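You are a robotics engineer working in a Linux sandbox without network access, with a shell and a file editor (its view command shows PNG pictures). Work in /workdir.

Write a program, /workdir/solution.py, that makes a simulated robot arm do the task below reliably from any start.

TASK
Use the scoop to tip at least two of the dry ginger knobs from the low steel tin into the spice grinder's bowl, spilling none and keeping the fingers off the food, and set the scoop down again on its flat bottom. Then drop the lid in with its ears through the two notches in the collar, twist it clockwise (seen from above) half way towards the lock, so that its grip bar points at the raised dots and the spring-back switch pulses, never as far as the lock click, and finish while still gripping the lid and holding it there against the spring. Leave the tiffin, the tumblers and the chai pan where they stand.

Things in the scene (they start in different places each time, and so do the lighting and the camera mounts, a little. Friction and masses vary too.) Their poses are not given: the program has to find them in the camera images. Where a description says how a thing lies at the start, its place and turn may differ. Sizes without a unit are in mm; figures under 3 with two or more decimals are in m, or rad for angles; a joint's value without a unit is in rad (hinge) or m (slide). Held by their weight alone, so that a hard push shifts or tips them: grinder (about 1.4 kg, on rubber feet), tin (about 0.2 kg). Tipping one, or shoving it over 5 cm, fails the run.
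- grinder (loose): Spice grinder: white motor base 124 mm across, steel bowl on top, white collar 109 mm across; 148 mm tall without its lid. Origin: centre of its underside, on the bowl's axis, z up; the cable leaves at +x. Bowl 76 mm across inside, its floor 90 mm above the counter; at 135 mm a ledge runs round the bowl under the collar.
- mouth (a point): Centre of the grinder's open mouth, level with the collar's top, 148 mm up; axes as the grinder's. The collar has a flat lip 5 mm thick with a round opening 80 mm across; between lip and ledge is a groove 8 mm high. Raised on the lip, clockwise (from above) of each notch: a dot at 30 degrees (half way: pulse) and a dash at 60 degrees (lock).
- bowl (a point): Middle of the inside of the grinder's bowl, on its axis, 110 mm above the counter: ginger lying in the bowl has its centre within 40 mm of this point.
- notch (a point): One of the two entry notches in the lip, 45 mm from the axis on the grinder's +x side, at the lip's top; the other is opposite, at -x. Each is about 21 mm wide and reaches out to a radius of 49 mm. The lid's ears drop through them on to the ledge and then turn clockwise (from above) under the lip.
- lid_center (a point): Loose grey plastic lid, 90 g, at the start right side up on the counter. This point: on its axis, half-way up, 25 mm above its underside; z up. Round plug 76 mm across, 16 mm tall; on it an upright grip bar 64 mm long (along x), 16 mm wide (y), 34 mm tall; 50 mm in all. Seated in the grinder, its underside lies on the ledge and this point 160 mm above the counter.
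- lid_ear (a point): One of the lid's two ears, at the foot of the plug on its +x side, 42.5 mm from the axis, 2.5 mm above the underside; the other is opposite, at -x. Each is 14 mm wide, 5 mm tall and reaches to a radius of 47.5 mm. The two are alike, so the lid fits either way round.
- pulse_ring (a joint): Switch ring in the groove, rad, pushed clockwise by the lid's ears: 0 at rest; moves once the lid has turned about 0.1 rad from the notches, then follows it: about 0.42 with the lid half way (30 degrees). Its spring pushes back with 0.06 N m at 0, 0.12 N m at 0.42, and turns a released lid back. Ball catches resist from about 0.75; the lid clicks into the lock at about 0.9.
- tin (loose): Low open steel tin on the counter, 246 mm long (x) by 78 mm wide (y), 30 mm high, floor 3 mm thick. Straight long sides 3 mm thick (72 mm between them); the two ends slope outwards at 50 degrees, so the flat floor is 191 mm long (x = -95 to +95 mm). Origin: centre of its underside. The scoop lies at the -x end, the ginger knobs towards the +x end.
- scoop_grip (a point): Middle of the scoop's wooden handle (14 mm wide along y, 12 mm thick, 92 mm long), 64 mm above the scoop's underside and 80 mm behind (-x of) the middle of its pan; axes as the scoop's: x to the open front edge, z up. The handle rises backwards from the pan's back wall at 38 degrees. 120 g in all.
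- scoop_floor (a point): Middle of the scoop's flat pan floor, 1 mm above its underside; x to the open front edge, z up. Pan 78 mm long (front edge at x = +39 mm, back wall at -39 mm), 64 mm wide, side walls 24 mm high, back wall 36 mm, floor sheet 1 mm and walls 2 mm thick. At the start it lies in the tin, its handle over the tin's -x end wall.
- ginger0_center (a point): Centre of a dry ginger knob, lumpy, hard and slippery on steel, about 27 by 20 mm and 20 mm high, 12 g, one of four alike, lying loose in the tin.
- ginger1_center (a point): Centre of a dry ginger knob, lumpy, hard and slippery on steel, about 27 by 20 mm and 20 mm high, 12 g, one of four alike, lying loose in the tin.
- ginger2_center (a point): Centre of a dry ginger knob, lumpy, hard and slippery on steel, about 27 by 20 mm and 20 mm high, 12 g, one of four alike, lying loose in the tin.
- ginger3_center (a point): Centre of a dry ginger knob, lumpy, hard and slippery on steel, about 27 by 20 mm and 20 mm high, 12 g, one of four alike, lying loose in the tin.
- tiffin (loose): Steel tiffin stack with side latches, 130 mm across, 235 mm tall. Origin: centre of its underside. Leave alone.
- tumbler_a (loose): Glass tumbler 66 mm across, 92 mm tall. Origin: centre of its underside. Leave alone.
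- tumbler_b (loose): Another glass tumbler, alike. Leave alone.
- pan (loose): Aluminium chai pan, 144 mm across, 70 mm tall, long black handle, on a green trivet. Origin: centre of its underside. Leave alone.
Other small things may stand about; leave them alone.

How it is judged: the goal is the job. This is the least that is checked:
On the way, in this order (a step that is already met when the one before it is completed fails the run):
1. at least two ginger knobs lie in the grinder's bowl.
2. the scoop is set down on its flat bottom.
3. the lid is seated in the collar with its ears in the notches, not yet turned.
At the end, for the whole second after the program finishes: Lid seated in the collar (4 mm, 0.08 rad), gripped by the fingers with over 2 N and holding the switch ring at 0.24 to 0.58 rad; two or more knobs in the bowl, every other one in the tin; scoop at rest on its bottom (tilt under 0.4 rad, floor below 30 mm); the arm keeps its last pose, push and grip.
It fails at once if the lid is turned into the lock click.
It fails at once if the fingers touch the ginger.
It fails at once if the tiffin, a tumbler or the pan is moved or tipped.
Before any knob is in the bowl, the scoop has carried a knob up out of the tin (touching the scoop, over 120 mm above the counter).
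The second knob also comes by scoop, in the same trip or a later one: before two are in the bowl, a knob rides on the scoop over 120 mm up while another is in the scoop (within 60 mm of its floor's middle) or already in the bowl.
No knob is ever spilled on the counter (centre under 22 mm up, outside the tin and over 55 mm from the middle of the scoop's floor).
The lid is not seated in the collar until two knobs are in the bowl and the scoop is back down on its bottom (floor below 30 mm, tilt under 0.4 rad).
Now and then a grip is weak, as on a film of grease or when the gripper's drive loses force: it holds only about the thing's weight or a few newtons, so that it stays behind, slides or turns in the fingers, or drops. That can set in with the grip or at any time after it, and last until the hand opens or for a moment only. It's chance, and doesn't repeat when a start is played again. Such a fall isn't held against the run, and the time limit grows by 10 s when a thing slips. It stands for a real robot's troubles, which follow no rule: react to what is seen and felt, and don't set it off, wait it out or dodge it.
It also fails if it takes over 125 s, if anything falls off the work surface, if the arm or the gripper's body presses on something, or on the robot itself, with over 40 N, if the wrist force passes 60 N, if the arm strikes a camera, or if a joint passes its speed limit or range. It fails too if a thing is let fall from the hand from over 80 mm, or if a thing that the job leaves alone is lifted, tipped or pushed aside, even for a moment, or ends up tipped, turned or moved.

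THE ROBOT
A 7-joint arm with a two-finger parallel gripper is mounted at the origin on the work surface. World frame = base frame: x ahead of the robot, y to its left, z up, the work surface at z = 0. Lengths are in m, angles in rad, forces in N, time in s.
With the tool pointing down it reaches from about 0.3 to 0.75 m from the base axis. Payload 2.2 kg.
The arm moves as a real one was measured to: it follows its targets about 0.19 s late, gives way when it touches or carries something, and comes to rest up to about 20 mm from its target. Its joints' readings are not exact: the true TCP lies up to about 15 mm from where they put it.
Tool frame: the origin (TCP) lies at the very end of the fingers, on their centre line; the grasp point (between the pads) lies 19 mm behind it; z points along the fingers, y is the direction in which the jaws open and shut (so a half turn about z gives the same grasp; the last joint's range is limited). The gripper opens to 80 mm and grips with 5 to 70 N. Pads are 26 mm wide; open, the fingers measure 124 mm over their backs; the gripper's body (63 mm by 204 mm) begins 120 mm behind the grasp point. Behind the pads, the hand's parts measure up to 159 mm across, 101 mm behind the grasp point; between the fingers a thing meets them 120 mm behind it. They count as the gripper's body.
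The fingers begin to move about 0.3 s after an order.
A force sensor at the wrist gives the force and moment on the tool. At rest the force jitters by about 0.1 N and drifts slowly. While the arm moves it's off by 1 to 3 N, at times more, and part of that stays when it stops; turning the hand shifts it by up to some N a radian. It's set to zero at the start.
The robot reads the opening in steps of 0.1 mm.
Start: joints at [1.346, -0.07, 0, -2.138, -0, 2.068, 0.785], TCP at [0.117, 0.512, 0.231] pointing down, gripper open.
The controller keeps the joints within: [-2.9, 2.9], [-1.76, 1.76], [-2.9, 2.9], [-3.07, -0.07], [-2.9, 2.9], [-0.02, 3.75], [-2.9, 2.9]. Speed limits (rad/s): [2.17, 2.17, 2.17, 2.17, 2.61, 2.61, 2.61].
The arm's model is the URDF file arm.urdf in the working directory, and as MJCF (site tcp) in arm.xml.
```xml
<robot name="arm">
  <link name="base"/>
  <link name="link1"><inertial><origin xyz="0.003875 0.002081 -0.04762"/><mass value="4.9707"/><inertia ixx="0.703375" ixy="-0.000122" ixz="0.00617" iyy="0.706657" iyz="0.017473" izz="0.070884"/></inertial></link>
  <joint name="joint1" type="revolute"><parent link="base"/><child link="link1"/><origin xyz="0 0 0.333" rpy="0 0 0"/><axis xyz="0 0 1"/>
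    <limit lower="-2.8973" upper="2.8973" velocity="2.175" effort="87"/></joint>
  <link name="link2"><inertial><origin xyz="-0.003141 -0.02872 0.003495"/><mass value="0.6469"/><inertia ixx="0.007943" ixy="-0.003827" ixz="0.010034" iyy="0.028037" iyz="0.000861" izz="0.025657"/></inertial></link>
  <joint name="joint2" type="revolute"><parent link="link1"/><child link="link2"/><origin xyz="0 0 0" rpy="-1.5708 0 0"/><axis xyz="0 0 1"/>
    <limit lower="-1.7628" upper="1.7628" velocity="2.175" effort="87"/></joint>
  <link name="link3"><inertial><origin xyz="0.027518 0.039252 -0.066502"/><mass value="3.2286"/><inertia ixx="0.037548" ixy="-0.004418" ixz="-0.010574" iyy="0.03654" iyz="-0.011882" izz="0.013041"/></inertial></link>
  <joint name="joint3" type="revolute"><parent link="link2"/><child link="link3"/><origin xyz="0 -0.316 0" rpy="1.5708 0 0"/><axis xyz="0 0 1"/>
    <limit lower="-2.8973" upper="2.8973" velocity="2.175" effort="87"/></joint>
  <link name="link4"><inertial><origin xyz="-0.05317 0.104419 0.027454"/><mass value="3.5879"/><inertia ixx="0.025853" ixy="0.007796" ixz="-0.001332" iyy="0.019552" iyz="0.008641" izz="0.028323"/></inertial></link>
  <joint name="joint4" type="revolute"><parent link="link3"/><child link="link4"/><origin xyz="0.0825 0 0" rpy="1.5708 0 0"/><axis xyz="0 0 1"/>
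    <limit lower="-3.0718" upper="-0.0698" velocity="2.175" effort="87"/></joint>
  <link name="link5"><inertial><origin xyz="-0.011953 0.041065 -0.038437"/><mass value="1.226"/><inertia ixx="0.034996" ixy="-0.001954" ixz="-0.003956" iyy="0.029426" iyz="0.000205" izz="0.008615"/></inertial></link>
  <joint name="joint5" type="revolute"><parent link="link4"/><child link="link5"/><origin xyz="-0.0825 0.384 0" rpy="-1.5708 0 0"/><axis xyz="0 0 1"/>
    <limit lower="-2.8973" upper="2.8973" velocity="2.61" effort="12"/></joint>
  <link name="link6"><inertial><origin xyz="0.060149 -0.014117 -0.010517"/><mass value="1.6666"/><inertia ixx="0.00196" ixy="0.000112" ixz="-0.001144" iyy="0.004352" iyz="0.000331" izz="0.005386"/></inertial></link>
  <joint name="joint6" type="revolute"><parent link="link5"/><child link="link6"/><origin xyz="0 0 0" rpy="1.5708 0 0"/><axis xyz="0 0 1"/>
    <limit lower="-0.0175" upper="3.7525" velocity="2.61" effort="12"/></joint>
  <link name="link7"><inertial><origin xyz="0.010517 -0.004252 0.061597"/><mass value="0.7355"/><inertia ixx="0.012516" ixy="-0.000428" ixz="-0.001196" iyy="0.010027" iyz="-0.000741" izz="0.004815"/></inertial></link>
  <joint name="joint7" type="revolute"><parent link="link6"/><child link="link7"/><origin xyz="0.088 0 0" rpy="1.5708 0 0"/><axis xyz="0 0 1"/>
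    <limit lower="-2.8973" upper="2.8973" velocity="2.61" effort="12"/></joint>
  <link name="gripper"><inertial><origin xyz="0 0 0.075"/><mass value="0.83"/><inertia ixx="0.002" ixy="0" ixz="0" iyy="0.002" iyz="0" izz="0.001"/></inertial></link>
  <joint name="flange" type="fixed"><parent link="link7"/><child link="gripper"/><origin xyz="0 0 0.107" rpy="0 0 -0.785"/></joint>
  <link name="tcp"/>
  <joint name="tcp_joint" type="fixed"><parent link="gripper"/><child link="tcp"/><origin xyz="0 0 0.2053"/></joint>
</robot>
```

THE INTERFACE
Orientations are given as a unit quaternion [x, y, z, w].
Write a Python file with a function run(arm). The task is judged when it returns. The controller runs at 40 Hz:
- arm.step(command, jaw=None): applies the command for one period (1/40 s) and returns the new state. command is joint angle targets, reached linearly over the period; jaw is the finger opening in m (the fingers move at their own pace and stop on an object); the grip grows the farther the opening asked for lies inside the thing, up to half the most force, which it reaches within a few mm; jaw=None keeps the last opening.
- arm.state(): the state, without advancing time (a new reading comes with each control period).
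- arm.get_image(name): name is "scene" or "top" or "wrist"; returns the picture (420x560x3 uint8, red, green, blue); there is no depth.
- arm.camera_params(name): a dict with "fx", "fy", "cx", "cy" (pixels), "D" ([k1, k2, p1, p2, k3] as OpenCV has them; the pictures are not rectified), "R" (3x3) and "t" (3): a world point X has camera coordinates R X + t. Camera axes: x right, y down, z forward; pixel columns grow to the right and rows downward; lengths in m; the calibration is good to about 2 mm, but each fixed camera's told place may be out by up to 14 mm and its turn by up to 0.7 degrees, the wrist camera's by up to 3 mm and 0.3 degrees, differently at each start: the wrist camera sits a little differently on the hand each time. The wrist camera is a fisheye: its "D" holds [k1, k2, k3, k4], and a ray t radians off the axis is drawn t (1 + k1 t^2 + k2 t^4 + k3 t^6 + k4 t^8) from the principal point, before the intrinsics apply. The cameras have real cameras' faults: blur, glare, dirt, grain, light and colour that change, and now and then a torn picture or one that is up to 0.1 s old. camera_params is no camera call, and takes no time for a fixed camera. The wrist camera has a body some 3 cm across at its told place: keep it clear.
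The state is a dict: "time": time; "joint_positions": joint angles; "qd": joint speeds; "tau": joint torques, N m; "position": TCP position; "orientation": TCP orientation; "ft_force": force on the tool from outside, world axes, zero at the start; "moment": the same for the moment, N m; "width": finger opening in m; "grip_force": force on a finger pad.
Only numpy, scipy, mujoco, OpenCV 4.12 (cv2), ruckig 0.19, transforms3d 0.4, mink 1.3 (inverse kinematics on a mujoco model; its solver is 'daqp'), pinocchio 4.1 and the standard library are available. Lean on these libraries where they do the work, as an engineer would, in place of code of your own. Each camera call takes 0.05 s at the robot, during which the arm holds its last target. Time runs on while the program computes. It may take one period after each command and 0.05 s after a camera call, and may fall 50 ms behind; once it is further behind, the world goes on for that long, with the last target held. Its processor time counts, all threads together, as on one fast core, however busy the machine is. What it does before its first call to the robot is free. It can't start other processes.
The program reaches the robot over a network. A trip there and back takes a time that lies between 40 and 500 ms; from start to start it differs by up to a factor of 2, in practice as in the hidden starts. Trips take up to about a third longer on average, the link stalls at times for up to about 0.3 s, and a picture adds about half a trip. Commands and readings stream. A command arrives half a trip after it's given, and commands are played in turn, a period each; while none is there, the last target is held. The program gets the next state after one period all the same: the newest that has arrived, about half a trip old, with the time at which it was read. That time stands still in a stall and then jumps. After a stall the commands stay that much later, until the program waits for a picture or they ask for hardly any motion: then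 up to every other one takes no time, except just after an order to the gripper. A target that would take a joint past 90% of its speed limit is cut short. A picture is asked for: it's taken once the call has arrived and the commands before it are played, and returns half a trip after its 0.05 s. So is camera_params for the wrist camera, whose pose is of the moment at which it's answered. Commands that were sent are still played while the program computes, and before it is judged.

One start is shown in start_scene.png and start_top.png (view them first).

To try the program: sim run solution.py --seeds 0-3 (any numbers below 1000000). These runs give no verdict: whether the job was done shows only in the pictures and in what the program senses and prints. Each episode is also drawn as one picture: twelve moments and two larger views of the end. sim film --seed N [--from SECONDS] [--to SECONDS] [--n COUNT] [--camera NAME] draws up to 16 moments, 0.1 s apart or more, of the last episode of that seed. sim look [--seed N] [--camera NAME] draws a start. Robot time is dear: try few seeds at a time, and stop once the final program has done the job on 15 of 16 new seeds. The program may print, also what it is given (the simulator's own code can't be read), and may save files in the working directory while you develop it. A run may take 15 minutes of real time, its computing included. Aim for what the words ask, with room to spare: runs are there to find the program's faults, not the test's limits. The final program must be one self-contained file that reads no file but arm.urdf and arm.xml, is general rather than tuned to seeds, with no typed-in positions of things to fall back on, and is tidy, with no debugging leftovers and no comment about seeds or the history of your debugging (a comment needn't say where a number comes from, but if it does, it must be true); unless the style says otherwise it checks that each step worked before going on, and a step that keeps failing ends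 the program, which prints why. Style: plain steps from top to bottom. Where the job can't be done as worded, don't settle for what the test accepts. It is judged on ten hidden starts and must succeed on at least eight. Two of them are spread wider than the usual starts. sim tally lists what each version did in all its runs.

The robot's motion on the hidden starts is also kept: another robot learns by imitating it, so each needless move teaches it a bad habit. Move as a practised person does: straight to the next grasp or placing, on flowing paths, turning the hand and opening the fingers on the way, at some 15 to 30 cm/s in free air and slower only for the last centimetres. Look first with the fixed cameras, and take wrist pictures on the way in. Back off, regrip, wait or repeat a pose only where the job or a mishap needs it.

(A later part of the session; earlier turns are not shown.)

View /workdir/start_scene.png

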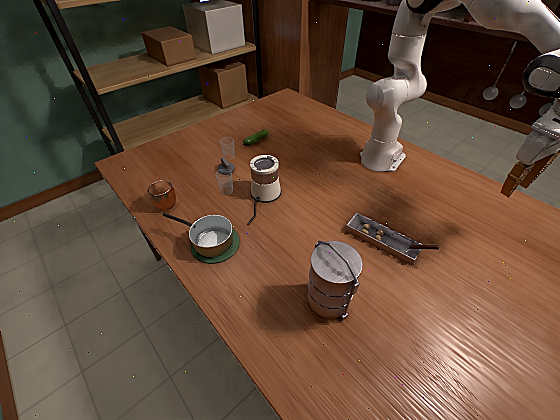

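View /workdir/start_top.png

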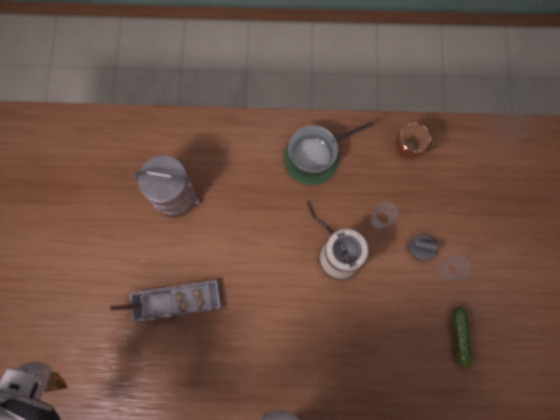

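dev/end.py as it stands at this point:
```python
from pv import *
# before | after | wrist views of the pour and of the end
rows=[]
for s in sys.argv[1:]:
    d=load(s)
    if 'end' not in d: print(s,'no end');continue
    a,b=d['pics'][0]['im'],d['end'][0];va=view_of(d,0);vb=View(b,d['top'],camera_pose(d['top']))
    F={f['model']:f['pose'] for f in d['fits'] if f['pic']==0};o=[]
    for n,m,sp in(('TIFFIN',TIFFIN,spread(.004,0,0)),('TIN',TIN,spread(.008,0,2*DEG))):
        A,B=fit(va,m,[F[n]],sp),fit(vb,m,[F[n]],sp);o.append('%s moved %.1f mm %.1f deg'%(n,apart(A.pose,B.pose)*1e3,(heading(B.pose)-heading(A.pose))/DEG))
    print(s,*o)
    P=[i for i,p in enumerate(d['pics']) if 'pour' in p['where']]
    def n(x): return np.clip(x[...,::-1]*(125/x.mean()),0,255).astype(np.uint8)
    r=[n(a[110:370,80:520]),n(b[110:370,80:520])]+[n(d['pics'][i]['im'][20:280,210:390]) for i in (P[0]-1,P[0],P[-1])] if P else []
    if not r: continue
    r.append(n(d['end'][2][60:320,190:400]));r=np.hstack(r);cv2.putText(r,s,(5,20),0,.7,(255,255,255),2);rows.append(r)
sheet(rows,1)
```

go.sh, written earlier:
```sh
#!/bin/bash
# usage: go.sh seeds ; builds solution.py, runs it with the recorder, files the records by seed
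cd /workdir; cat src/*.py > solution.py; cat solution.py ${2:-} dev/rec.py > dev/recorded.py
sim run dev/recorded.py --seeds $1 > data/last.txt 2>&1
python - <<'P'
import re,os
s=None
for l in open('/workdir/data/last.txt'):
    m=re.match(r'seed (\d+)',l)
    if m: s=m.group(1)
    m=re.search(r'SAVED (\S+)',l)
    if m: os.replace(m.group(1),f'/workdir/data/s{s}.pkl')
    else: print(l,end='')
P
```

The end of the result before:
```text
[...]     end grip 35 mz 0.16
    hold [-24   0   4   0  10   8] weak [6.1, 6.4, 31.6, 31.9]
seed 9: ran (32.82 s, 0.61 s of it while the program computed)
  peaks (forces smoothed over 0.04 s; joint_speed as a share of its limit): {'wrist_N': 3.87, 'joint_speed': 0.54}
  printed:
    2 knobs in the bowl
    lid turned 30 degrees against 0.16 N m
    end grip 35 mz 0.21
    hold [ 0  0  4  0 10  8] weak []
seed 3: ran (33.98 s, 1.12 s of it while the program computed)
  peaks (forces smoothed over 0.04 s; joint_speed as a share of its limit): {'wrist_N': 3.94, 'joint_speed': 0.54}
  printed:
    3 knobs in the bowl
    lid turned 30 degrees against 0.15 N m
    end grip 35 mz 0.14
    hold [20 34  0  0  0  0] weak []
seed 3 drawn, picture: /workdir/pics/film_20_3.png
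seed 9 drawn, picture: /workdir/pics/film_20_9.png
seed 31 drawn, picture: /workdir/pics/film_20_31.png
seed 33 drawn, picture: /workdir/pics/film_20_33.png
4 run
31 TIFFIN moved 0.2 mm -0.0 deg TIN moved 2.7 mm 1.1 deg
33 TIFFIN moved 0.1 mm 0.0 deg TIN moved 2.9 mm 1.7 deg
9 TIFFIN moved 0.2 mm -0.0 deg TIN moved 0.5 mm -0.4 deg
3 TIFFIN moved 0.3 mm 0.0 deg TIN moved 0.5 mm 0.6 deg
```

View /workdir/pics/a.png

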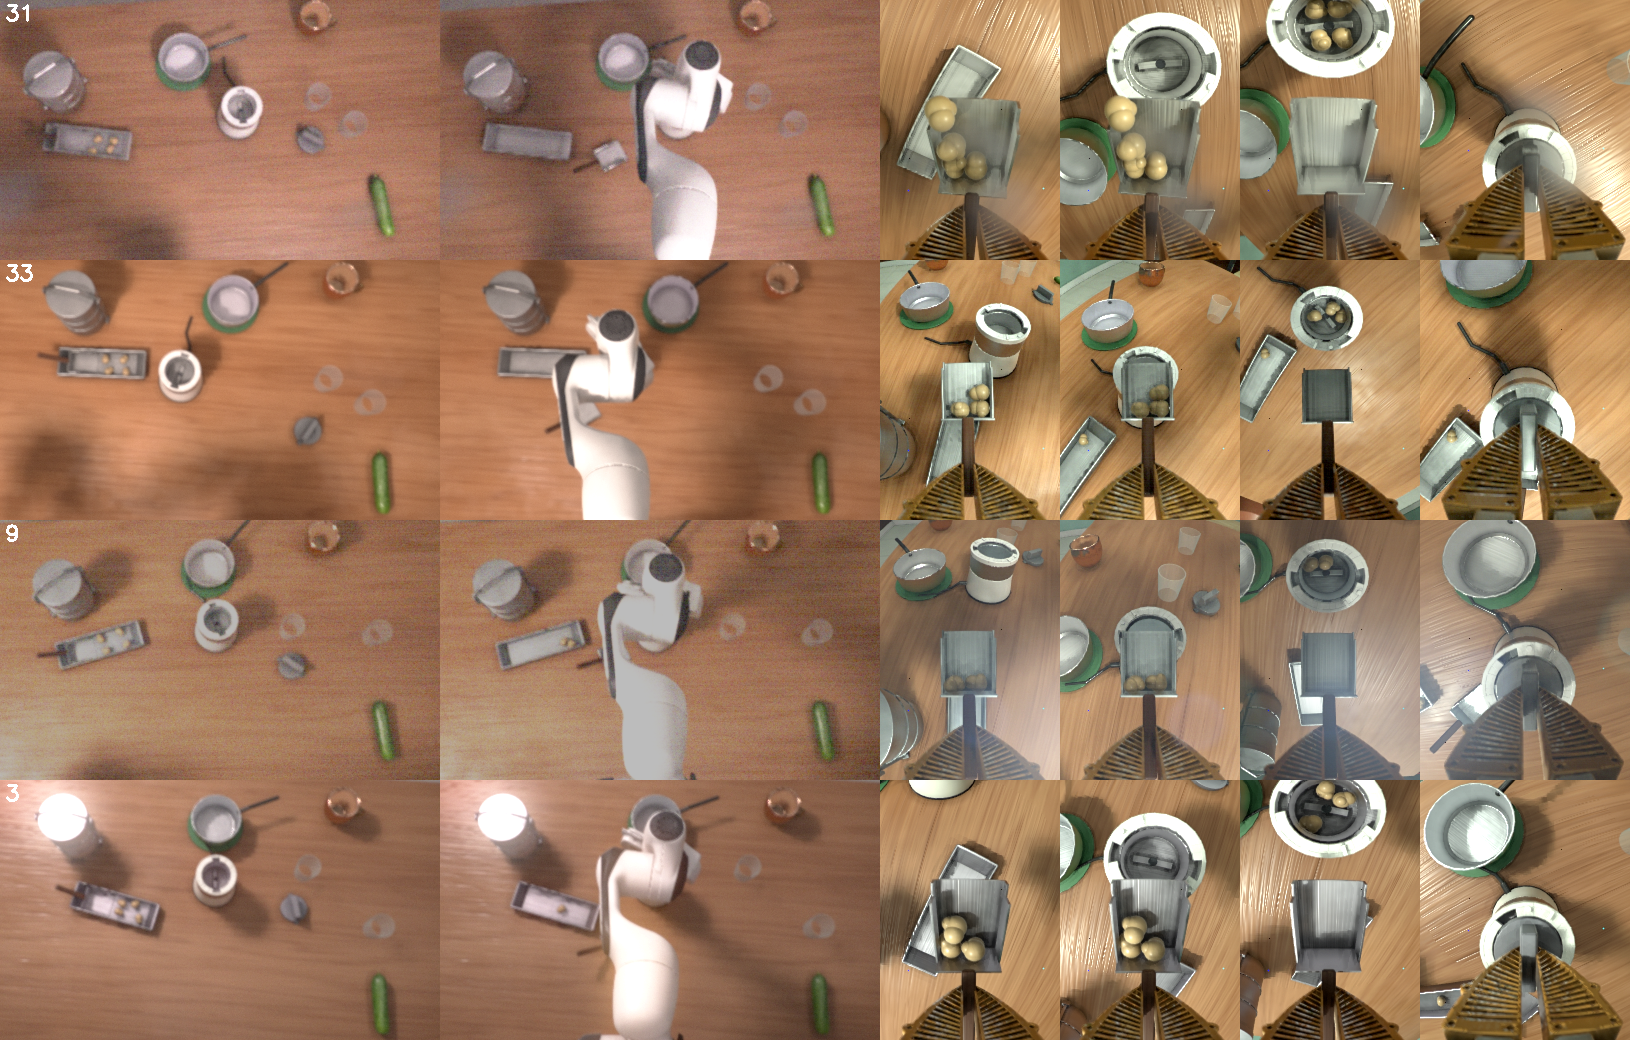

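```bash
cd /workdir; dev/go.sh 4,5,7,11,25,26,39,41 | grep -v "drawn"; python dev/end.py 4 5 7 11 25 26 39 41
```

View /workdir/pics/a.png

```text
seed 4: ran (33.02 s, 0.78 s of it while the program computed)
  peaks (forces smoothed over 0.04 s; joint_speed as a share of its limit): {'wrist_N': 4.5, 'joint_speed': 0.54}
  printed:
    4 knobs in the bowl
    lid turned 30 degrees against 0.10 N m
    end grip 35 mz 0.07
    hold [-24  34   0   0   0   0] weak []
seed 5: ran (33.61 s, 0.68 s of it while the program computed)
  peaks (forces smoothed over 0.04 s; joint_speed as a share of its limit): {'wrist_N': 3.7, 'joint_speed': 0.54}
  printed:
    4 knobs in the bowl
    lid turned 30 degrees against 0.12 N m
    end grip 35 mz 0.06
    hold [20 34  0  0  0  0] weak []
seed 7: ran (33.25 s, 0.82 s of it while the program computed)
  peaks (forces smoothed over 0.04 s; joint_speed as a share of its limit): {'wrist_N': 4.06, 'joint_speed': 0.5}
  printed:
    3 knobs in the bowl
    lid turned 30 degrees against 0.12 N m
    end grip 35 mz 0.09
    hold [20 24  0  0  0  0] weak []
seed 11: ran (34.47 s, 0.92 s of it while the program computed)
  peaks (forces smoothed over 0.04 s; joint_speed as a share of its limit): {'wrist_N': 3.68, 'joint_speed': 0.58}
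  printed:
    3 knobs in the bowl
    lid turned 31 degrees against 0.11 N m
    end grip 35 mz 0.13
    hold [20 34  0  0  0  0] weak []
seed 25: ran (33.28 s, 0.96 s of it while the program computed)
  peaks (forces smoothed over 0.04 s; joint_speed as a share of its limit): {'wrist_N': 3.51, 'joint_speed': 0.53}
  printed:
    3 knobs in the bowl
    lid turned 29 degrees against 0.16 N m
    end grip 35 mz 0.17
    hold [20 24  0  0  0  0] weak []
seed 26: ran (35.01 s, 1.15 s of it while the program computed)
  peaks (forces smoothed over 0.04 s; joint_speed as a share of its limit): {'wrist_N': 4.97, 'joint_speed': 0.54}
  printed:
    4 knobs in the bowl
    lid turned 30 degrees against 0.23 N m
    end grip 35 mz 0.26
    hold [20 34  0  0  0  0] weak []
seed 39: ran (32.64 s, 0.74 s of it while the program computed)
  peaks (forces smoothed over 0.04 s; joint_speed as a share of its limit): {'wrist_N': 7.25, 'joint_speed': 0.53}
  printed:
    3 knobs in the bowl
    lid turned 30 degrees against 0.25 N m
    end grip 35 mz 0.22
    hold [20 34  0  0  0  0] weak []
seed 41: ran (35.08 s, 0.65 s of it while the program computed)
  peaks (forces smoothed over 0.04 s; joint_speed as a share of its limit): {'wrist_N': 3.9, 'joint_speed': 0.46}
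  printed:
    2 knobs in the bowl
    lid turned 29 degrees against 0.16 N m
    end grip 35 mz 0.15
    hold [20 24  0  0  0  0] weak []
8 run
4 TIFFIN moved 0.2 mm -0.0 deg TIN moved 0.7 mm -0.5 deg
5 TIFFIN moved 0.1 mm 0.0 deg TIN moved 1.8 mm -0.1 deg
7 TIFFIN moved 0.1 mm 0.0 deg TIN moved 3.6 mm 0.8 deg
11 TIFFIN moved 0.2 mm 0.0 deg TIN moved 2.4 mm 0.1 deg
25 TIFFIN moved 0.3 mm 0.0 deg TIN moved 1.2 mm 0.4 deg
26 TIFFIN moved 0.3 mm 0.0 deg TIN moved 1.9 mm -1.3 deg
39 TIFFIN moved 0.1 mm -0.0 deg TIN moved 1.9 mm 0.2 deg
41 TIFFIN moved 0.2 mm -0.0 deg TIN moved 0.5 mm 0.3 deg
```

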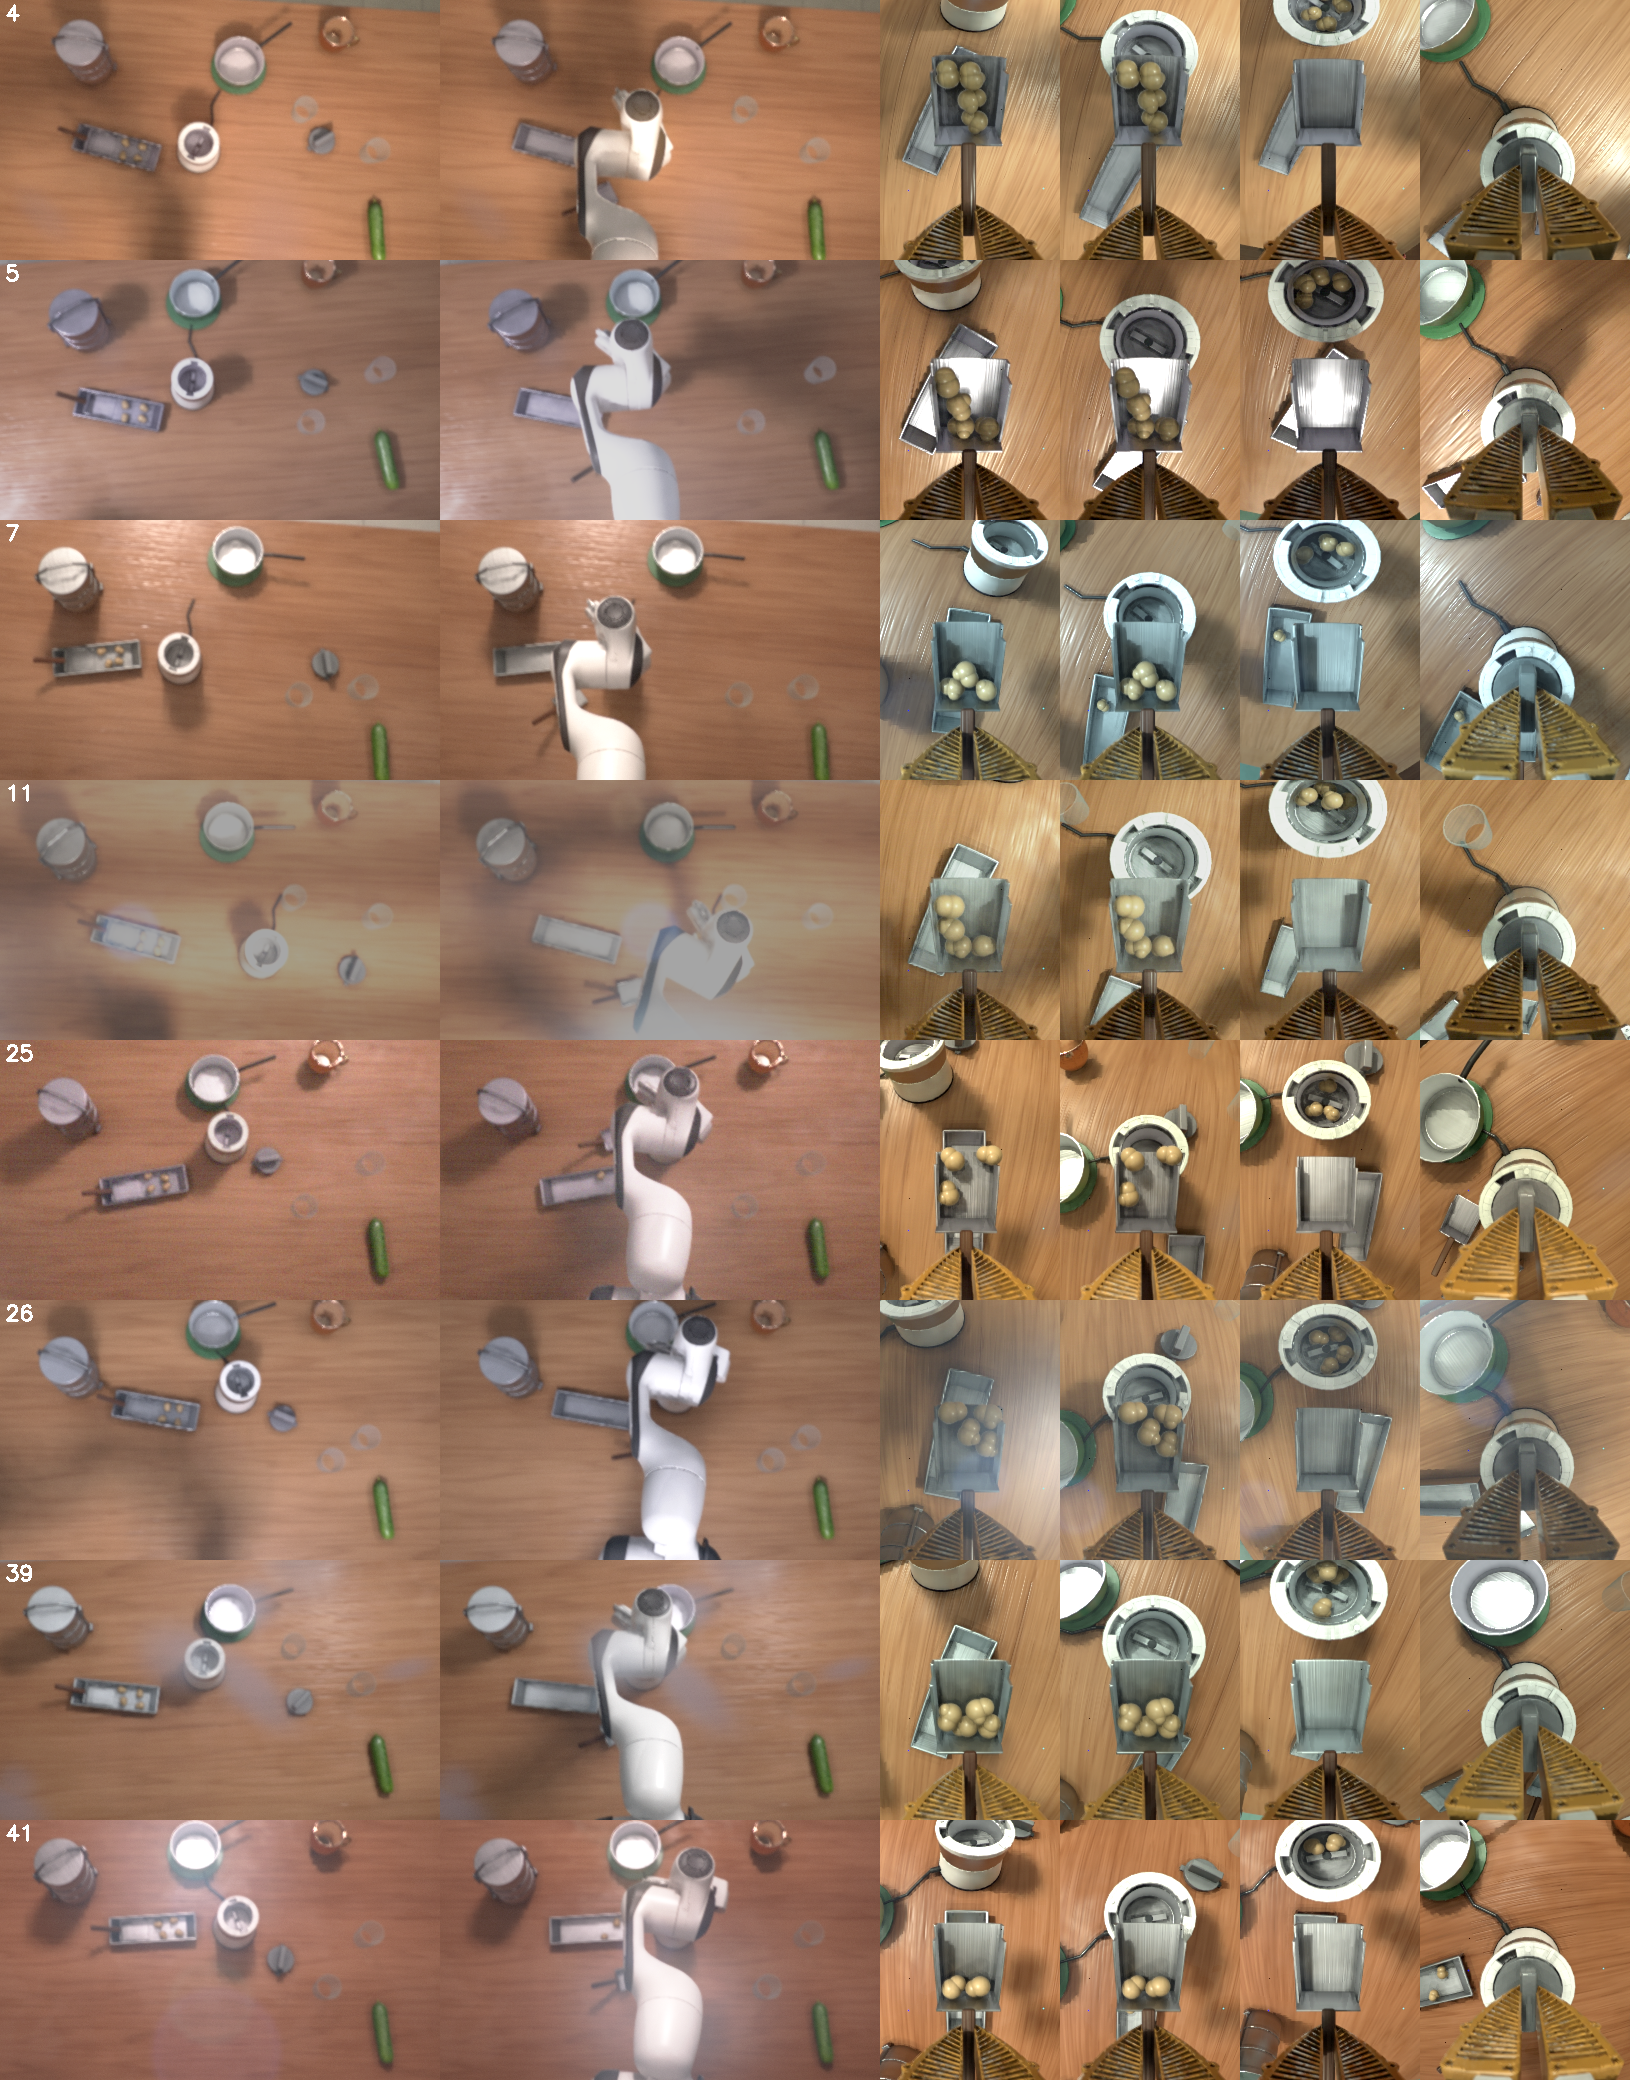

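```bash
cd /workdir && cat src/*.py > solution.py && wc -l src/*.py && cat src/a_head.py src/b_shapes.py src/c_vision.py
```

```bash
cd /workdir && cat src/d_robot.py src/e_plan.py
```

```bash
cd /workdir && cat src/f_job.py
```

```bash
cd /workdir && cat dev/go.sh dev/rec.py dev/end.py dev/z.py; sim tally
```

```text
   84 src/a_head.py
  127 src/b_shapes.py
  337 src/c_vision.py
  252 src/d_robot.py
  125 src/e_plan.py
  455 src/f_job.py
 1380 total
"""Scoop ginger into the spice grinder, seat the lid and hold it at "pulse".

The top camera gives the layout; the wrist camera, fitted with the things' known
shapes, gives the millimetres. The job itself is run(), at the end of the file.
Lengths are in m, angles in rad, poses are 4x4 matrices.
"""
import itertools
from collections import deque, namedtuple

import cv2
import mujoco
import numpy as np
from numpy.linalg import inv, norm
from scipy.linalg import solveh_banded
from scipy.ndimage import convolve1d, gaussian_filter1d
from scipy.signal import fftconvolve
from scipy.spatial import ConvexHull
from scipy.spatial.transform import Rotation

cv2.setNumThreads(1)
DEG = np.pi / 180


class Failure(Exception):
    """The job can't go on."""


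class Mishap(Exception):
    """A step went wrong in a way that another try may mend."""


def pose(position=(0, 0, 0), yaw=0.0, pitch=0.0, roll=0.0):
    T = np.eye(4)
    T[:3, :3] = Rotation.from_euler("ZYX", [yaw, pitch, roll]).as_matrix()
    T[:3, 3] = position
    return T


def apply(T, points):
    return np.asarray(points) @ T[:3, :3].T + T[:3, 3]


def heading(T):
    return np.arctan2(T[1, 0], T[0, 0])


def bearing(T):
    """The direction of a place, seen from the arm's base."""
    return np.arctan2(T[1, 3], T[0, 3])


def pitch_of(T):
    """Positive with the x axis pointing downhill."""
    return -np.arcsin(T[2, 0])


def wrap(angle, period=2 * np.pi):
    return (angle + period / 2) % period - period / 2


def raised(T, height):
    return pose((0, 0, height)) @ T


def at_height(T, z):
    return raised(T, z - T[2, 3])


def upright(T):
    return pose(T[:3, 3], heading(T))


def tilt(T):
    return np.arccos(min(T[2, 2], 1.0))


def apart(A, B):
    """The level distance between two poses."""
    return norm(A[:2, 3] - B[:2, 3])


DOWN = pose(roll=np.pi)  # the tool pointing down, its camera on the +x side


# ---------------------------------------------------------------- shapes

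TIN_FLOOR, TIN_FLOOR_END, TIN_RIM, TIN_SLOPE = 0.003, 0.095, 0.030, 50 * DEG
SCOOP_LIP = 0.039
HANDLE = pose((-0.080, 0, 0.064), pitch=38 * DEG)
COLLAR_TOP, LEDGE = 0.148, 0.135
TIFFIN_LID = 0.197

# What an edge looks like in a picture, and from where it can be seen.
ANY, BRIGHT_INSIDE, GREY_INSIDE = 0, 1, 2
ALWAYS, NEAR_SIDE, FAR_SIDE = 0, 1, -1

Edges = namedtuple("Edges", "point along out look side")
Shape = namedtuple("Shape", "edges solids")


def rectangle(x0, x1, half_width):
    return np.array([[x0, -half_width], [x1, -half_width], [x1, half_width], [x0, half_width]])


def arc(radius, start=0.0, stop=2 * np.pi, count=25):
    angle = np.linspace(start, stop, count)
    return radius * np.c_[np.cos(angle), np.sin(angle)]


def closed(polygon):
    return np.vstack([polygon, polygon[:1]])


def edge(corners, z, look=ANY, side=ALWAYS, frame=np.eye(4), step=0.004):
    """Samples along a level polyline that has the inside on its left."""
    point, along = [], []
    for a, b in zip(np.asarray(corners)[:-1], np.asarray(corners)[1:]):
        count = max(1, round(norm(b - a) / step))
        for u in (np.arange(count) + 0.5) / count:
            point.append([*(a + u * (b - a)), z])
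            along.append([*(b - a) / norm(b - a), 0])
    out = np.cross(along, [0, 0, 1])
    turn = frame[:3, :3].T
    return Edges(apply(frame, point), along @ turn, out @ turn,
                 np.full(len(point), look), np.full(len(point), side))


def outline(corners, z0, z1, **options):
    """The silhouette of a prism seen from above."""
    return [edge(corners, z1, side=FAR_SIDE, **options), edge(corners, z0, side=NEAR_SIDE, **options)]


def solid(corners):
    """A convex body as its bounding planes."""
    return np.unique(ConvexHull(corners).equations.round(7), axis=0)


def prism(polygon, z0, z1, frame=np.eye(4)):
    return solid(apply(frame, [[x, y, z] for x, y in polygon for z in (z0, z1)]))


def shape(edges, solids=()):
    return Shape(Edges(*map(np.concatenate, zip(*edges))), list(solids))


def placed(T, solids):
    return [planes @ inv(T) for planes in solids]


def finger_solids(tool, width):
    """Both fingers, a little oversize, for telling what they hide."""
    section = [(-0.002, 0.003), (0.004, 0.003), (-0.002, -0.12), (0.046, -0.12)]
    return [solid(apply(tool, [[x, s * (width / 2 + y), z] for x in (-0.015, 0.015) for y, z in section]))
            for s in (1, -1)]


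def make_scoop():
    handle = rectangle(-0.039, 0.050, 0.007)
    edges = outline(closed(handle), -0.006, 0.006, frame=HANDLE, step=0.003)
    edges.append(edge([[SCOOP_LIP, -0.030], [SCOOP_LIP, 0.030]], 0.001, step=0.002))
    edges.append(edge([[-0.039, 0.032], [-0.039, -0.032]], 0.036, step=0.003))
    edges.append(edge([[-0.037, 0.028], [-0.037, -0.028]], 0.001, side=FAR_SIDE))
    edges.append(edge([[-0.035, -0.0317], [0.024, -0.0317]], 0.024))
    edges.append(edge([[0.024, 0.0317], [-0.035, 0.0317]], 0.024))
    return shape(edges, [prism(handle, -0.006, 0.006, HANDLE)])


def make_collar():
    notch = 15 * DEG
    edges = [edge(arc(0.0547), COLLAR_TOP, BRIGHT_INSIDE, step=0.005)]
    for start in (0, np.pi):
        lip = arc(0.040, start + np.pi - notch, start + notch, 21)
        recess = arc(0.049, start + notch, start - notch, 5)
        edges.append(edge(lip, COLLAR_TOP, BRIGHT_INSIDE, step=0.005))
        edges.append(edge(np.vstack([lip[-1], recess, arc(0.040, start - notch, 0, 1)]),
                          COLLAR_TOP, BRIGHT_INSIDE, step=0.002))
    return shape(edges)


def make_lid(look):
    bar = rectangle(-0.0315, 0.0315, 0.0076)
    edges = [edge(closed(bar)[k:k + 2], 0.050, step=0.0015 if k % 2 else 0.003) for k in range(4)]
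    edges.append(edge(closed(bar), 0.016, side=NEAR_SIDE))
    for frame in (pose(), pose(yaw=np.pi)):
        edges += outline(arc(0.0378, 12 * DEG, 168 * DEG, 40), 0, 0.016, look=look, frame=frame)
        edges += outline(rectangle(0.040, 0.0472, 0.0067), 0, 0.005, look=look, frame=frame, step=0.002)
    return shape(edges, [prism(bar, 0.016, 0.050), prism(arc(0.0378)[:-1], 0, 0.016)])


def make_tin():
    corners = closed(rectangle(-0.1238, 0.1238, 0.0397))
    return shape([edge(corners[k:k + 2], TIN_RIM, GREY_INSIDE, step=0.002 if k % 2 else 0.005) for k in range(4)])


def make_tiffin():
    """Its lid, and the carrying handle that arches over it along x."""
    edges = [edge(arc(0.0645), TIFFIN_LID, step=0.008), edge(closed(rectangle(-0.030, 0.030, 0.005)), 0.232)]
    for yaw in (0, np.pi):
        leg = pose(yaw=yaw) @ pose((0.030, 0, 0.232), pitch=35 * DEG)
        edges.append(edge(closed(rectangle(0, 0.046, 0.005)), 0, frame=leg))
    return shape(edges)


TIN, TIFFIN, SCOOP, COLLAR = make_tin(), make_tiffin(), make_scoop(), make_collar()
LID_ON_WOOD, LID = make_lid(GREY_INSIDE), make_lid(ANY)
# What a held thing hides of the collar, with a margin.
SCOOP_COVER = [prism(rectangle(-0.042, 0.044, 0.036), 0, 0.027), *SCOOP.solids]
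LID_COVER = [prism(arc(0.0395)[:-1], 0, 0.016), prism(rectangle(-0.049, 0.049, 0.0085), 0, 0.005),
             prism(rectangle(-0.034, 0.034, 0.010), 0, 0.051)]


# ---------------------------------------------------------------- pictures

class View:
    """A picture with the camera that took it, and the solids that block its sight."""

    def __init__(self, image, lens, camera, blockers=()):
        self.rgb = cv2.GaussianBlur(image.astype(np.float32), (0, 0), 0.7) + 4
        self.focal = np.array([lens["fx"], lens["fy"]])
        self.centre = np.array([lens["cx"], lens["cy"]])
        self.distortion = np.asarray(lens["D"], float)
        self.eye, self.to_camera = camera[:3, 3], inv(camera)
        self.blockers = list(blockers)

    def project(self, points):
        P, D = apply(self.to_camera, points), self.distortion
        r, z = np.hypot(P[..., 0], P[..., 1]) + 1e-12, P[..., 2]
        if len(D) == 4:
            angle = np.arctan2(r, z)
            scale = angle * np.polyval([*D[::-1], 1], angle ** 2) / r
        else:
            scale = np.polyval([D[4], D[1], D[0], 1], (r / z) ** 2) / z
        return P[..., :2] * scale[..., None] * self.focal + self.centre

    def colours(self, pixels):
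        return cv2.remap(self.rgb, pixels.astype(np.float32), None, cv2.INTER_LINEAR,
                         borderMode=cv2.BORDER_REPLICATE)

    def texture(self, pixels):
        """The contrast that an edge near these pixels must have to stand out from grain and noise."""
        (x0, y0), (x1, y1) = np.clip([pixels.min(0) - 12, pixels.max(0) + 12], 0, self.rgb.shape[1::-1]).astype(int)
        patch = self.rgb[y0:y1:2, x0:x1]
        slope = norm(np.diff(patch, axis=1), axis=2) / (patch[:, 1:, 1] + 10)
        return np.clip(2 * np.median(slope), 0.03, 0.1) if slope.size else 0.1

    def shows(self, points, solids=()):
        """Which points are in the picture, with no solid between them and the camera."""
        ray = self.eye - points
        start = points + 0.001 * ray / norm(ray, axis=1, keepdims=True)
        pixels = self.project(points)
        hit = np.any((pixels < 3) | (pixels > np.subtract(self.rgb.shape[1::-1], 4)), axis=1)
        for planes in [*self.blockers, *solids]:
            rate = ray @ planes[:, :3].T + 1e-12
            cross = -(start @ planes[:, :3].T + planes[:, 3] + 0.0001) / rate
            enter = np.where(rate < 0, cross, 0).max(1, initial=0)
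            hit |= enter < np.where(rate > 0, cross, 1).min(1, initial=1)
        return ~hit


def camera_pose(params):
    to_camera = np.eye(4)
    to_camera[:3, :3], to_camera[:3, 3] = params["R"], params["t"]
    return inv(to_camera)


def warmth(rgb):
    """High on wood, about nothing on steel and plastic, whatever the brightness."""
    return 3 * (rgb[..., 0] - rgb[..., 2]) / (rgb[..., 0] + rgb[..., 1] + rgb[..., 2])


# ---------------------------------------------------------------- fitting a shape to a picture

Fit = namedtuple("Fit", "pose support")
SUBPIXEL = 0.5
TRIALS = np.vstack([np.zeros(6), np.random.default_rng(0).normal(size=(2500, 6))])


def nudged(T, change):
    """T moved and turned along its own axes."""
    step = np.eye(4)
    step[:3, :3], step[:3, 3] = Rotation.from_rotvec(change[3:]).as_matrix(), change[:3]
    return T @ step


def edge_profiles(view, model, T, reach, blockers):
    """For each visible edge sample: how edge-like the picture is across it, and how
    many pixels it moves across itself per unit of each of the six pose changes."""
    edges = model.edges
    facing = np.sign(np.sum((apply(inv(T), view.eye) - edges.point) * edges.out, axis=1))
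    keep = (edges.side == ALWAYS) | (edges.side == facing)
    keep[keep] = view.shows(apply(T, edges.point[keep]), [*placed(T, model.solids), *blockers])
    if keep.sum() < 20:
        return None
    point, along, _, look, _ = (field[keep] for field in edges)
    pixel = view.project(apply(T, point))
    rate = (view.project(apply(T, point[:, None] + 1e-4 * np.eye(3))) - pixel[:, None]) / 1e-4
    tangent = np.einsum("ni,nij->nj", along, rate)
    tangent /= norm(tangent, axis=1, keepdims=True)
    normal = np.c_[-tangent[:, 1], tangent[:, 0]]
    shift = np.einsum("nij,nj->ni", rate, normal)

    across = np.arange(-reach - 2, reach + 2.1, SUBPIXEL)[None, :, None] * normal[:, None]
    rgb = sum(view.colours(pixel[:, None] + across + s * tangent[:, None]) for s in (-1, 0, 1)) / 3
    slope = (rgb[:, 5:-3] - rgb[:, 3:-5]) / (rgb.mean(axis=(1, 2), keepdims=True) + 10)
    strength = norm(slope, axis=2)
    strength *= np.where(look[:, None] == BRIGHT_INSIDE, slope.sum(2) < 0, 1)
    to_wood = np.maximum(slope[..., 0] - slope[..., 2], 0) * 1.5 + np.maximum(-slope[..., 2], 0) * 0.5
    strength = np.where(look[:, None] == GREY_INSIDE, to_wood, strength)
    return strength / view.texture(pixel), np.c_[shift, np.cross(point, shift)]


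def best_trial(strength, jacobian, spread, count):
    """The best of many random pose changes, and its score."""
    score = gaussian_filter1d(strength / (strength + 2), 1.2, axis=1)
    score[:, [0, -1]] = 0
    width = score.shape[1]
    column = (TRIALS[:count] * spread / SUBPIXEL).astype(np.float32) @ jacobian.T.astype(np.float32)
    column = np.clip(column + width / 2, 0, width - 1).astype(np.int32)
    total = score.ravel()[column + width * np.arange(len(score), dtype=np.int32)].mean(1)
    total -= 0.002 * np.sum(TRIALS[:count] ** 2 * (spread > 1e-4), axis=1)
    return TRIALS[total.argmax()] * spread, total.max()


def fit(view, model, guesses, spread, blockers=()):
    """The pose near one of the guesses at which the model's edges lie on the picture's.

    spread: how far off a guess may be, along and about its own axes.
    The support is the share of the edge samples that found a crisp edge."""
    spread = np.maximum(spread, 1e-6)
    count = len(TRIALS) if len(guesses) == 1 else 300
    starts = []
    for guess in guesses:
        found = edge_profiles(view, model, guess, 10, blockers)
        if found is not None:
            starts.append((*best_trial(*found, spread, count), guess))
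    starts.sort(key=lambda start: -start[1])
    fits = [refine(view, model, guess, change, spread, blockers) for change, _, guess in starts[:3]]
    return best(Fit(guesses[0], 0.0), *fits)


def best(*fits):
    return max(fits, key=lambda found: found.support)


def refine(view, model, guess, change, spread, blockers):
    """Robust least squares on the distances to the nearest crests, with the guess as a prior."""
    offsets = np.arange(-3, 3.1, SUBPIXEL)
    for tolerance in (1.5, 1.0, 0.8, 0.6, 0.6):
        found = edge_profiles(view, model, nudged(guess, change), 3, blockers)
        if found is None:
            return Fit(guess, 0.0)
        strength, jacobian = found
        peak = (strength * np.exp(-(offsets / (2 * tolerance)) ** 2 / 2))[:, 1:-1]
        crest = (strength[:, 1:-1] >= strength[:, :-2]) & (strength[:, 1:-1] > strength[:, 2:])
        column = (peak * crest).argmax(1) + 1
        left, mid, right = (strength[np.arange(len(column)), column + k] for k in (-1, 0, 1))
        error = offsets[column] + SUBPIXEL * np.clip((right - left) / (4 * mid - 2 * left - 2 * right + 1e-9), -1, 1)
        trust = crest.any(1) * mid ** 2 / (mid ** 2 + 1)
        weight = trust / (1 + (error / tolerance) ** 2) ** 2
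        change = change + np.linalg.solve(jacobian.T * weight @ jacobian + np.diag(spread ** -2),
                                          jacobian.T @ (weight * error) - change / spread ** 2)
    return Fit(nudged(guess, change), float(np.mean(trust * (abs(error) < 0.8))))


def spread(xy, z, yaw, tilt=0.0):
    return np.array([xy, xy, z, tilt, tilt, yaw])


def every_turn(T, step=6 * DEG):
    """Guesses for a thing that looks the same after half a turn."""
    return [T @ pose(yaw=yaw) for yaw in np.arange(-np.pi / 2, np.pi / 2, step)]


# ---------------------------------------------------------------- finding things in a plan view

class Plan:
    """A square of the counter as seen from straight above, at any height."""

    def __init__(self, view, centre, reach, cell, floor=0.0):
        self.view, self.cell, self.floor, self.slices = view, cell, floor, {}
        steps = np.arange(-round(reach / cell), round(reach / cell) + 1) * cell
        self.x, self.y = np.meshgrid(centre[0] + steps, centre[1] + steps, indexing="ij")

    def rgb(self, z):
        if z not in self.slices:
            points = np.dstack([self.x, self.y, np.full_like(self.x, self.floor + z)])
            self.slices[z] = self.view.colours(self.view.project(points))
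        return self.slices[z]

    def background(self, layer, scale):
        """The counter's own value of a layer: its median over 30 cm."""
        shrink = self.cell / 0.012
        small = cv2.resize(layer * scale, None, fx=shrink, fy=shrink, interpolation=cv2.INTER_AREA)
        small = cv2.medianBlur(np.pad(np.clip(small, 0, 255).astype(np.uint8), 12, "reflect"), 25)
        return cv2.resize(small[12:-12, 12:-12].astype(np.float32), layer.shape) / scale

    def grey(self, z):
        warm = warmth(self.rgb(z))
        return np.clip(1 - warm / np.maximum(self.background(warm, 200), 0.15), 0, 1)

    def light(self, z):
        level = self.rgb(z) @ np.full(3, 1 / 3, np.float32)
        return np.log(level / np.maximum(self.background(level, 1), 8))

    def green(self, z):
        r, g, b = cv2.split(self.rgb(z))
        return np.clip(24 * (g - np.maximum(r, b)) / (r + g + b), 0, 1)

    def ring(self, layer, inner, outer):
        """The layer's mean over a ring about each place."""
        steps = np.arange(-int(outer / self.cell), int(outer / self.cell) + 1) * self.cell
        radius = np.hypot(*np.meshgrid(steps, steps))
        kernel = ((radius >= inner) & (radius <= outer)).astype(np.float32)
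        return fftconvolve(np.pad(layer, len(kernel) // 2, "edge"), kernel / kernel.sum(), "valid")

    def box(self, layer, length, width, yaw):
        """How much the layer is higher in a rectangle about each place than just round it."""
        def total(a, b):
            size = [2 * round(side / 2 / self.cell - 0.5) + 1 for side in (b, a)]
            return cv2.boxFilter(turned, -1, size, normalize=False), size[0] * size[1]
        turn = cv2.getRotationMatrix2D([(len(layer) - 1) / 2] * 2, -yaw / DEG, 1)
        turned = cv2.warpAffine(layer, turn, layer.shape)
        (inner, n), (outer, m) = total(length, width), total(length + 0.036, width + 0.036)
        return cv2.warpAffine(inner / n - (outer - inner) / (m - n), turn, layer.shape,
                              flags=cv2.INTER_LINEAR | cv2.WARP_INVERSE_MAP)

    def distance(self, point):
        return np.hypot(self.x - point[0], self.y - point[1])

    def best(self, score, allowed=True):
        index = np.unravel_index(np.where(allowed, score, -np.inf).argmax(), score.shape)
        return np.array([self.x[index], self.y[index], self.floor]), score[index]


def find_tin(plan, yaws, allowed=True):
    grey = plan.grey(TIN_RIM)
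    found = [(*plan.best(plan.box(grey, 0.246, 0.078, yaw), allowed), yaw) for yaw in yaws]
    position, score, yaw = max(found, key=lambda candidate: candidate[1])
    return Fit(pose(position, yaw), score)


def find_grinder(plan, allowed=True):
    grey, light = plan.grey(COLLAR_TOP), plan.light(COLLAR_TOP)
    collar = plan.ring(light, 0.042, 0.052)
    contrast = collar - np.maximum(plan.ring(light, 0.022, 0.036), plan.ring(light, 0.058, 0.066))
    position, score = plan.best(2 * np.minimum(contrast, 0.3) + plan.ring(grey, 0, 0.052)
                                - plan.ring(grey, 0.072, 0.088) - 2 * plan.ring(plan.green(COLLAR_TOP), 0, 0.07), allowed)
    return Fit(pose(position), score)


def find_lid(plan, allowed=True):
    grey, light = plan.grey(0.02), plan.light(0.02)
    brighter = plan.ring(light, 0, 0.034) - plan.ring(light, 0.046, 0.058)
    position, score = plan.best(plan.ring(grey, 0, 0.034) - plan.ring(grey, 0.046, 0.058)
                                - 0.5 * np.maximum(brighter, -0.2) - 2 * plan.ring(plan.green(0.02), 0, 0.05),
                                allowed)
    return Fit(pose(position), score)


def find_tiffin_and_pan(plan, allowed):
    """The two big steel discs; the pan is the one with green round it."""
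    top = plan.grey(TIFFIN_LID)
    score = plan.ring(top, 0, 0.060) - plan.ring(top, 0.070, 0.090) + 0.5 * plan.ring(plan.grey(TIN_RIM), 0, 0.060)
    first, _ = plan.best(score, allowed)
    second, _ = plan.best(score, allowed & (plan.distance(first) > 0.15))
    green = plan.green(TIN_RIM)
    return sorted((first, second), key=lambda place: green[plan.distance(place) < 0.11].sum())


def find_scoop_pan(plan, allowed):
    grey = plan.grey(0.01)
    position, score = plan.best(plan.ring(grey, 0, 0.030) - plan.ring(grey, 0.052, 0.064), allowed)
    return Fit(pose(position), score)


def count_knobs(view, frame, inside):
    """How many ginger knobs lie on the steel in a region of a frame's x-y plane."""
    cell = 0.0015
    x, y = np.meshgrid(*[np.arange(-0.054, 0.054, cell)] * 2, indexing="ij")
    rgb = view.colours(view.project(apply(frame, np.dstack([x, y, 0 * x]))))
    region = inside(x, y)
    yellow = (0.4 * rgb[..., 0] + 0.6 * rgb[..., 1] - rgb[..., 2]) / rgb.mean(2)
    steel, most = np.percentile(yellow[region], (25, 96))
    ginger = ((yellow > steel + max(0.12, 0.45 * (most - steel))) & region).astype(np.float32)
    disc = cv2.getStructuringElement(cv2.MORPH_ELLIPSE, (11, 11)).astype(np.float32)
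    for count in range(4):
        cover = cv2.filter2D(ginger, -1, disc / disc.sum())
        cover += 0.1 * cv2.GaussianBlur(ginger, (0, 0), 4)
        peak = np.unravel_index(cover.argmax(), cover.shape)
        if cover[peak] < 0.65:
            return count
        ginger[np.hypot(x - x[peak], y - y[peak]) < 0.016] = 0
    return 4


def knobs_on_scoop(view, scoop):
    return count_knobs(view, scoop @ pose((0, 0, 0.010)), lambda x, y: (x > -0.037) & (x < 0.038) & (abs(y) < 0.029))


def knobs_in_bowl(view, grinder):
    """Counted in the part of the bowl that shows through the mouth."""
    eye = apply(inv(grinder), view.eye)
    scale = (eye[2] - 0.103) / (eye[2] - COLLAR_TOP)
    mouth = eye[:2] * (1 - scale)
    return count_knobs(view, raised(grinder, 0.103), lambda x, y: (np.hypot(x, y) < 0.039)
                       & (np.hypot(x - mouth[0], y - mouth[1]) < 0.038 * scale))


def scoop_end_first(view, tin):
    """The tin's pose with +x at the ginger: the handle is a dark stripe beyond the other end."""
    def evidence(T):
        def patch(frame, x0, x1, ys):
            points = [[[x, y, 0] for x in np.linspace(x0, x1, 12)] for y in ys]
            return view.colours(view.project(apply(frame, points)))
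        stripes = np.log(patch(T @ pose((-0.05, 0, 0)) @ HANDLE, -0.035, -0.005,
                               np.arange(-0.028, 0.029, 0.004)).mean(axis=(1, 2)))
        ginger = warmth(patch(raised(T, 0.015), 0.010, 0.085, np.arange(-0.024, 0.025, 0.006)))
        return np.median(stripes) - stripes[4:-4].min() + 3 * ginger.mean()
    return max((tin, tin @ pose(yaw=np.pi)), key=evidence)


Layout = namedtuple("Layout", "tin grinder lid tiffin room")  # room: x, y, distance to the nearest thing


def survey(view):
    """Where everything stands, from the top camera; None if something can't be made out."""
    plan = Plan(view, (0.5, 0), 0.66, 0.005)
    free = (plan.x > 0.24) & (plan.distance((0, 0)) < 0.95)
    tin = find_tin(plan, np.arange(0, np.pi, 6 * DEG), free)
    for x in (-0.08, 0, 0.08):
        free &= plan.distance(apply(tin.pose, (x, 0, 0))) > 0.06
    grinder = find_grinder(plan, free)
    free &= plan.distance(grinder.pose[:3, 3]) > 0.09
    tiffin, pan = find_tiffin_and_pan(plan, free)
    lid = find_lid(plan, free & (plan.distance(tiffin) > 0.10) & (plan.distance(pan) > 0.10)
                   & (plan.distance((0, 0)) < 0.85))
    if min(tin.support, grinder.support / 2, lid.support) < 0.25:
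        return None
    light = plan.light(0.02)
    clutter = (plan.grey(0.02) > 0.3) | (plan.green(0.02) > 0.3) | (abs(light - cv2.blur(light, (9, 9))) > 0.25)
    room = cv2.distanceTransform(1 - cv2.medianBlur(clutter.astype(np.uint8), 3), cv2.DIST_L2, 3) * plan.cell
    return Layout(scoop_end_first(view, fit(view, TIN, [tin.pose], spread(0.004, 0, 2 * DEG)).pose),
                  fit(view, COLLAR, every_turn(grinder.pose, 10 * DEG), spread(0.003, 0, 4 * DEG)).pose,
                  fit(view, LID_ON_WOOD, every_turn(lid.pose, 10 * DEG), spread(0.003, 0, 4 * DEG)).pose,
                  fit(view, TIFFIN, every_turn(pose(tiffin), 10 * DEG), spread(0.005, 0, 4 * DEG)).pose,
                  np.dstack([plan.x, plan.y, room]))
```

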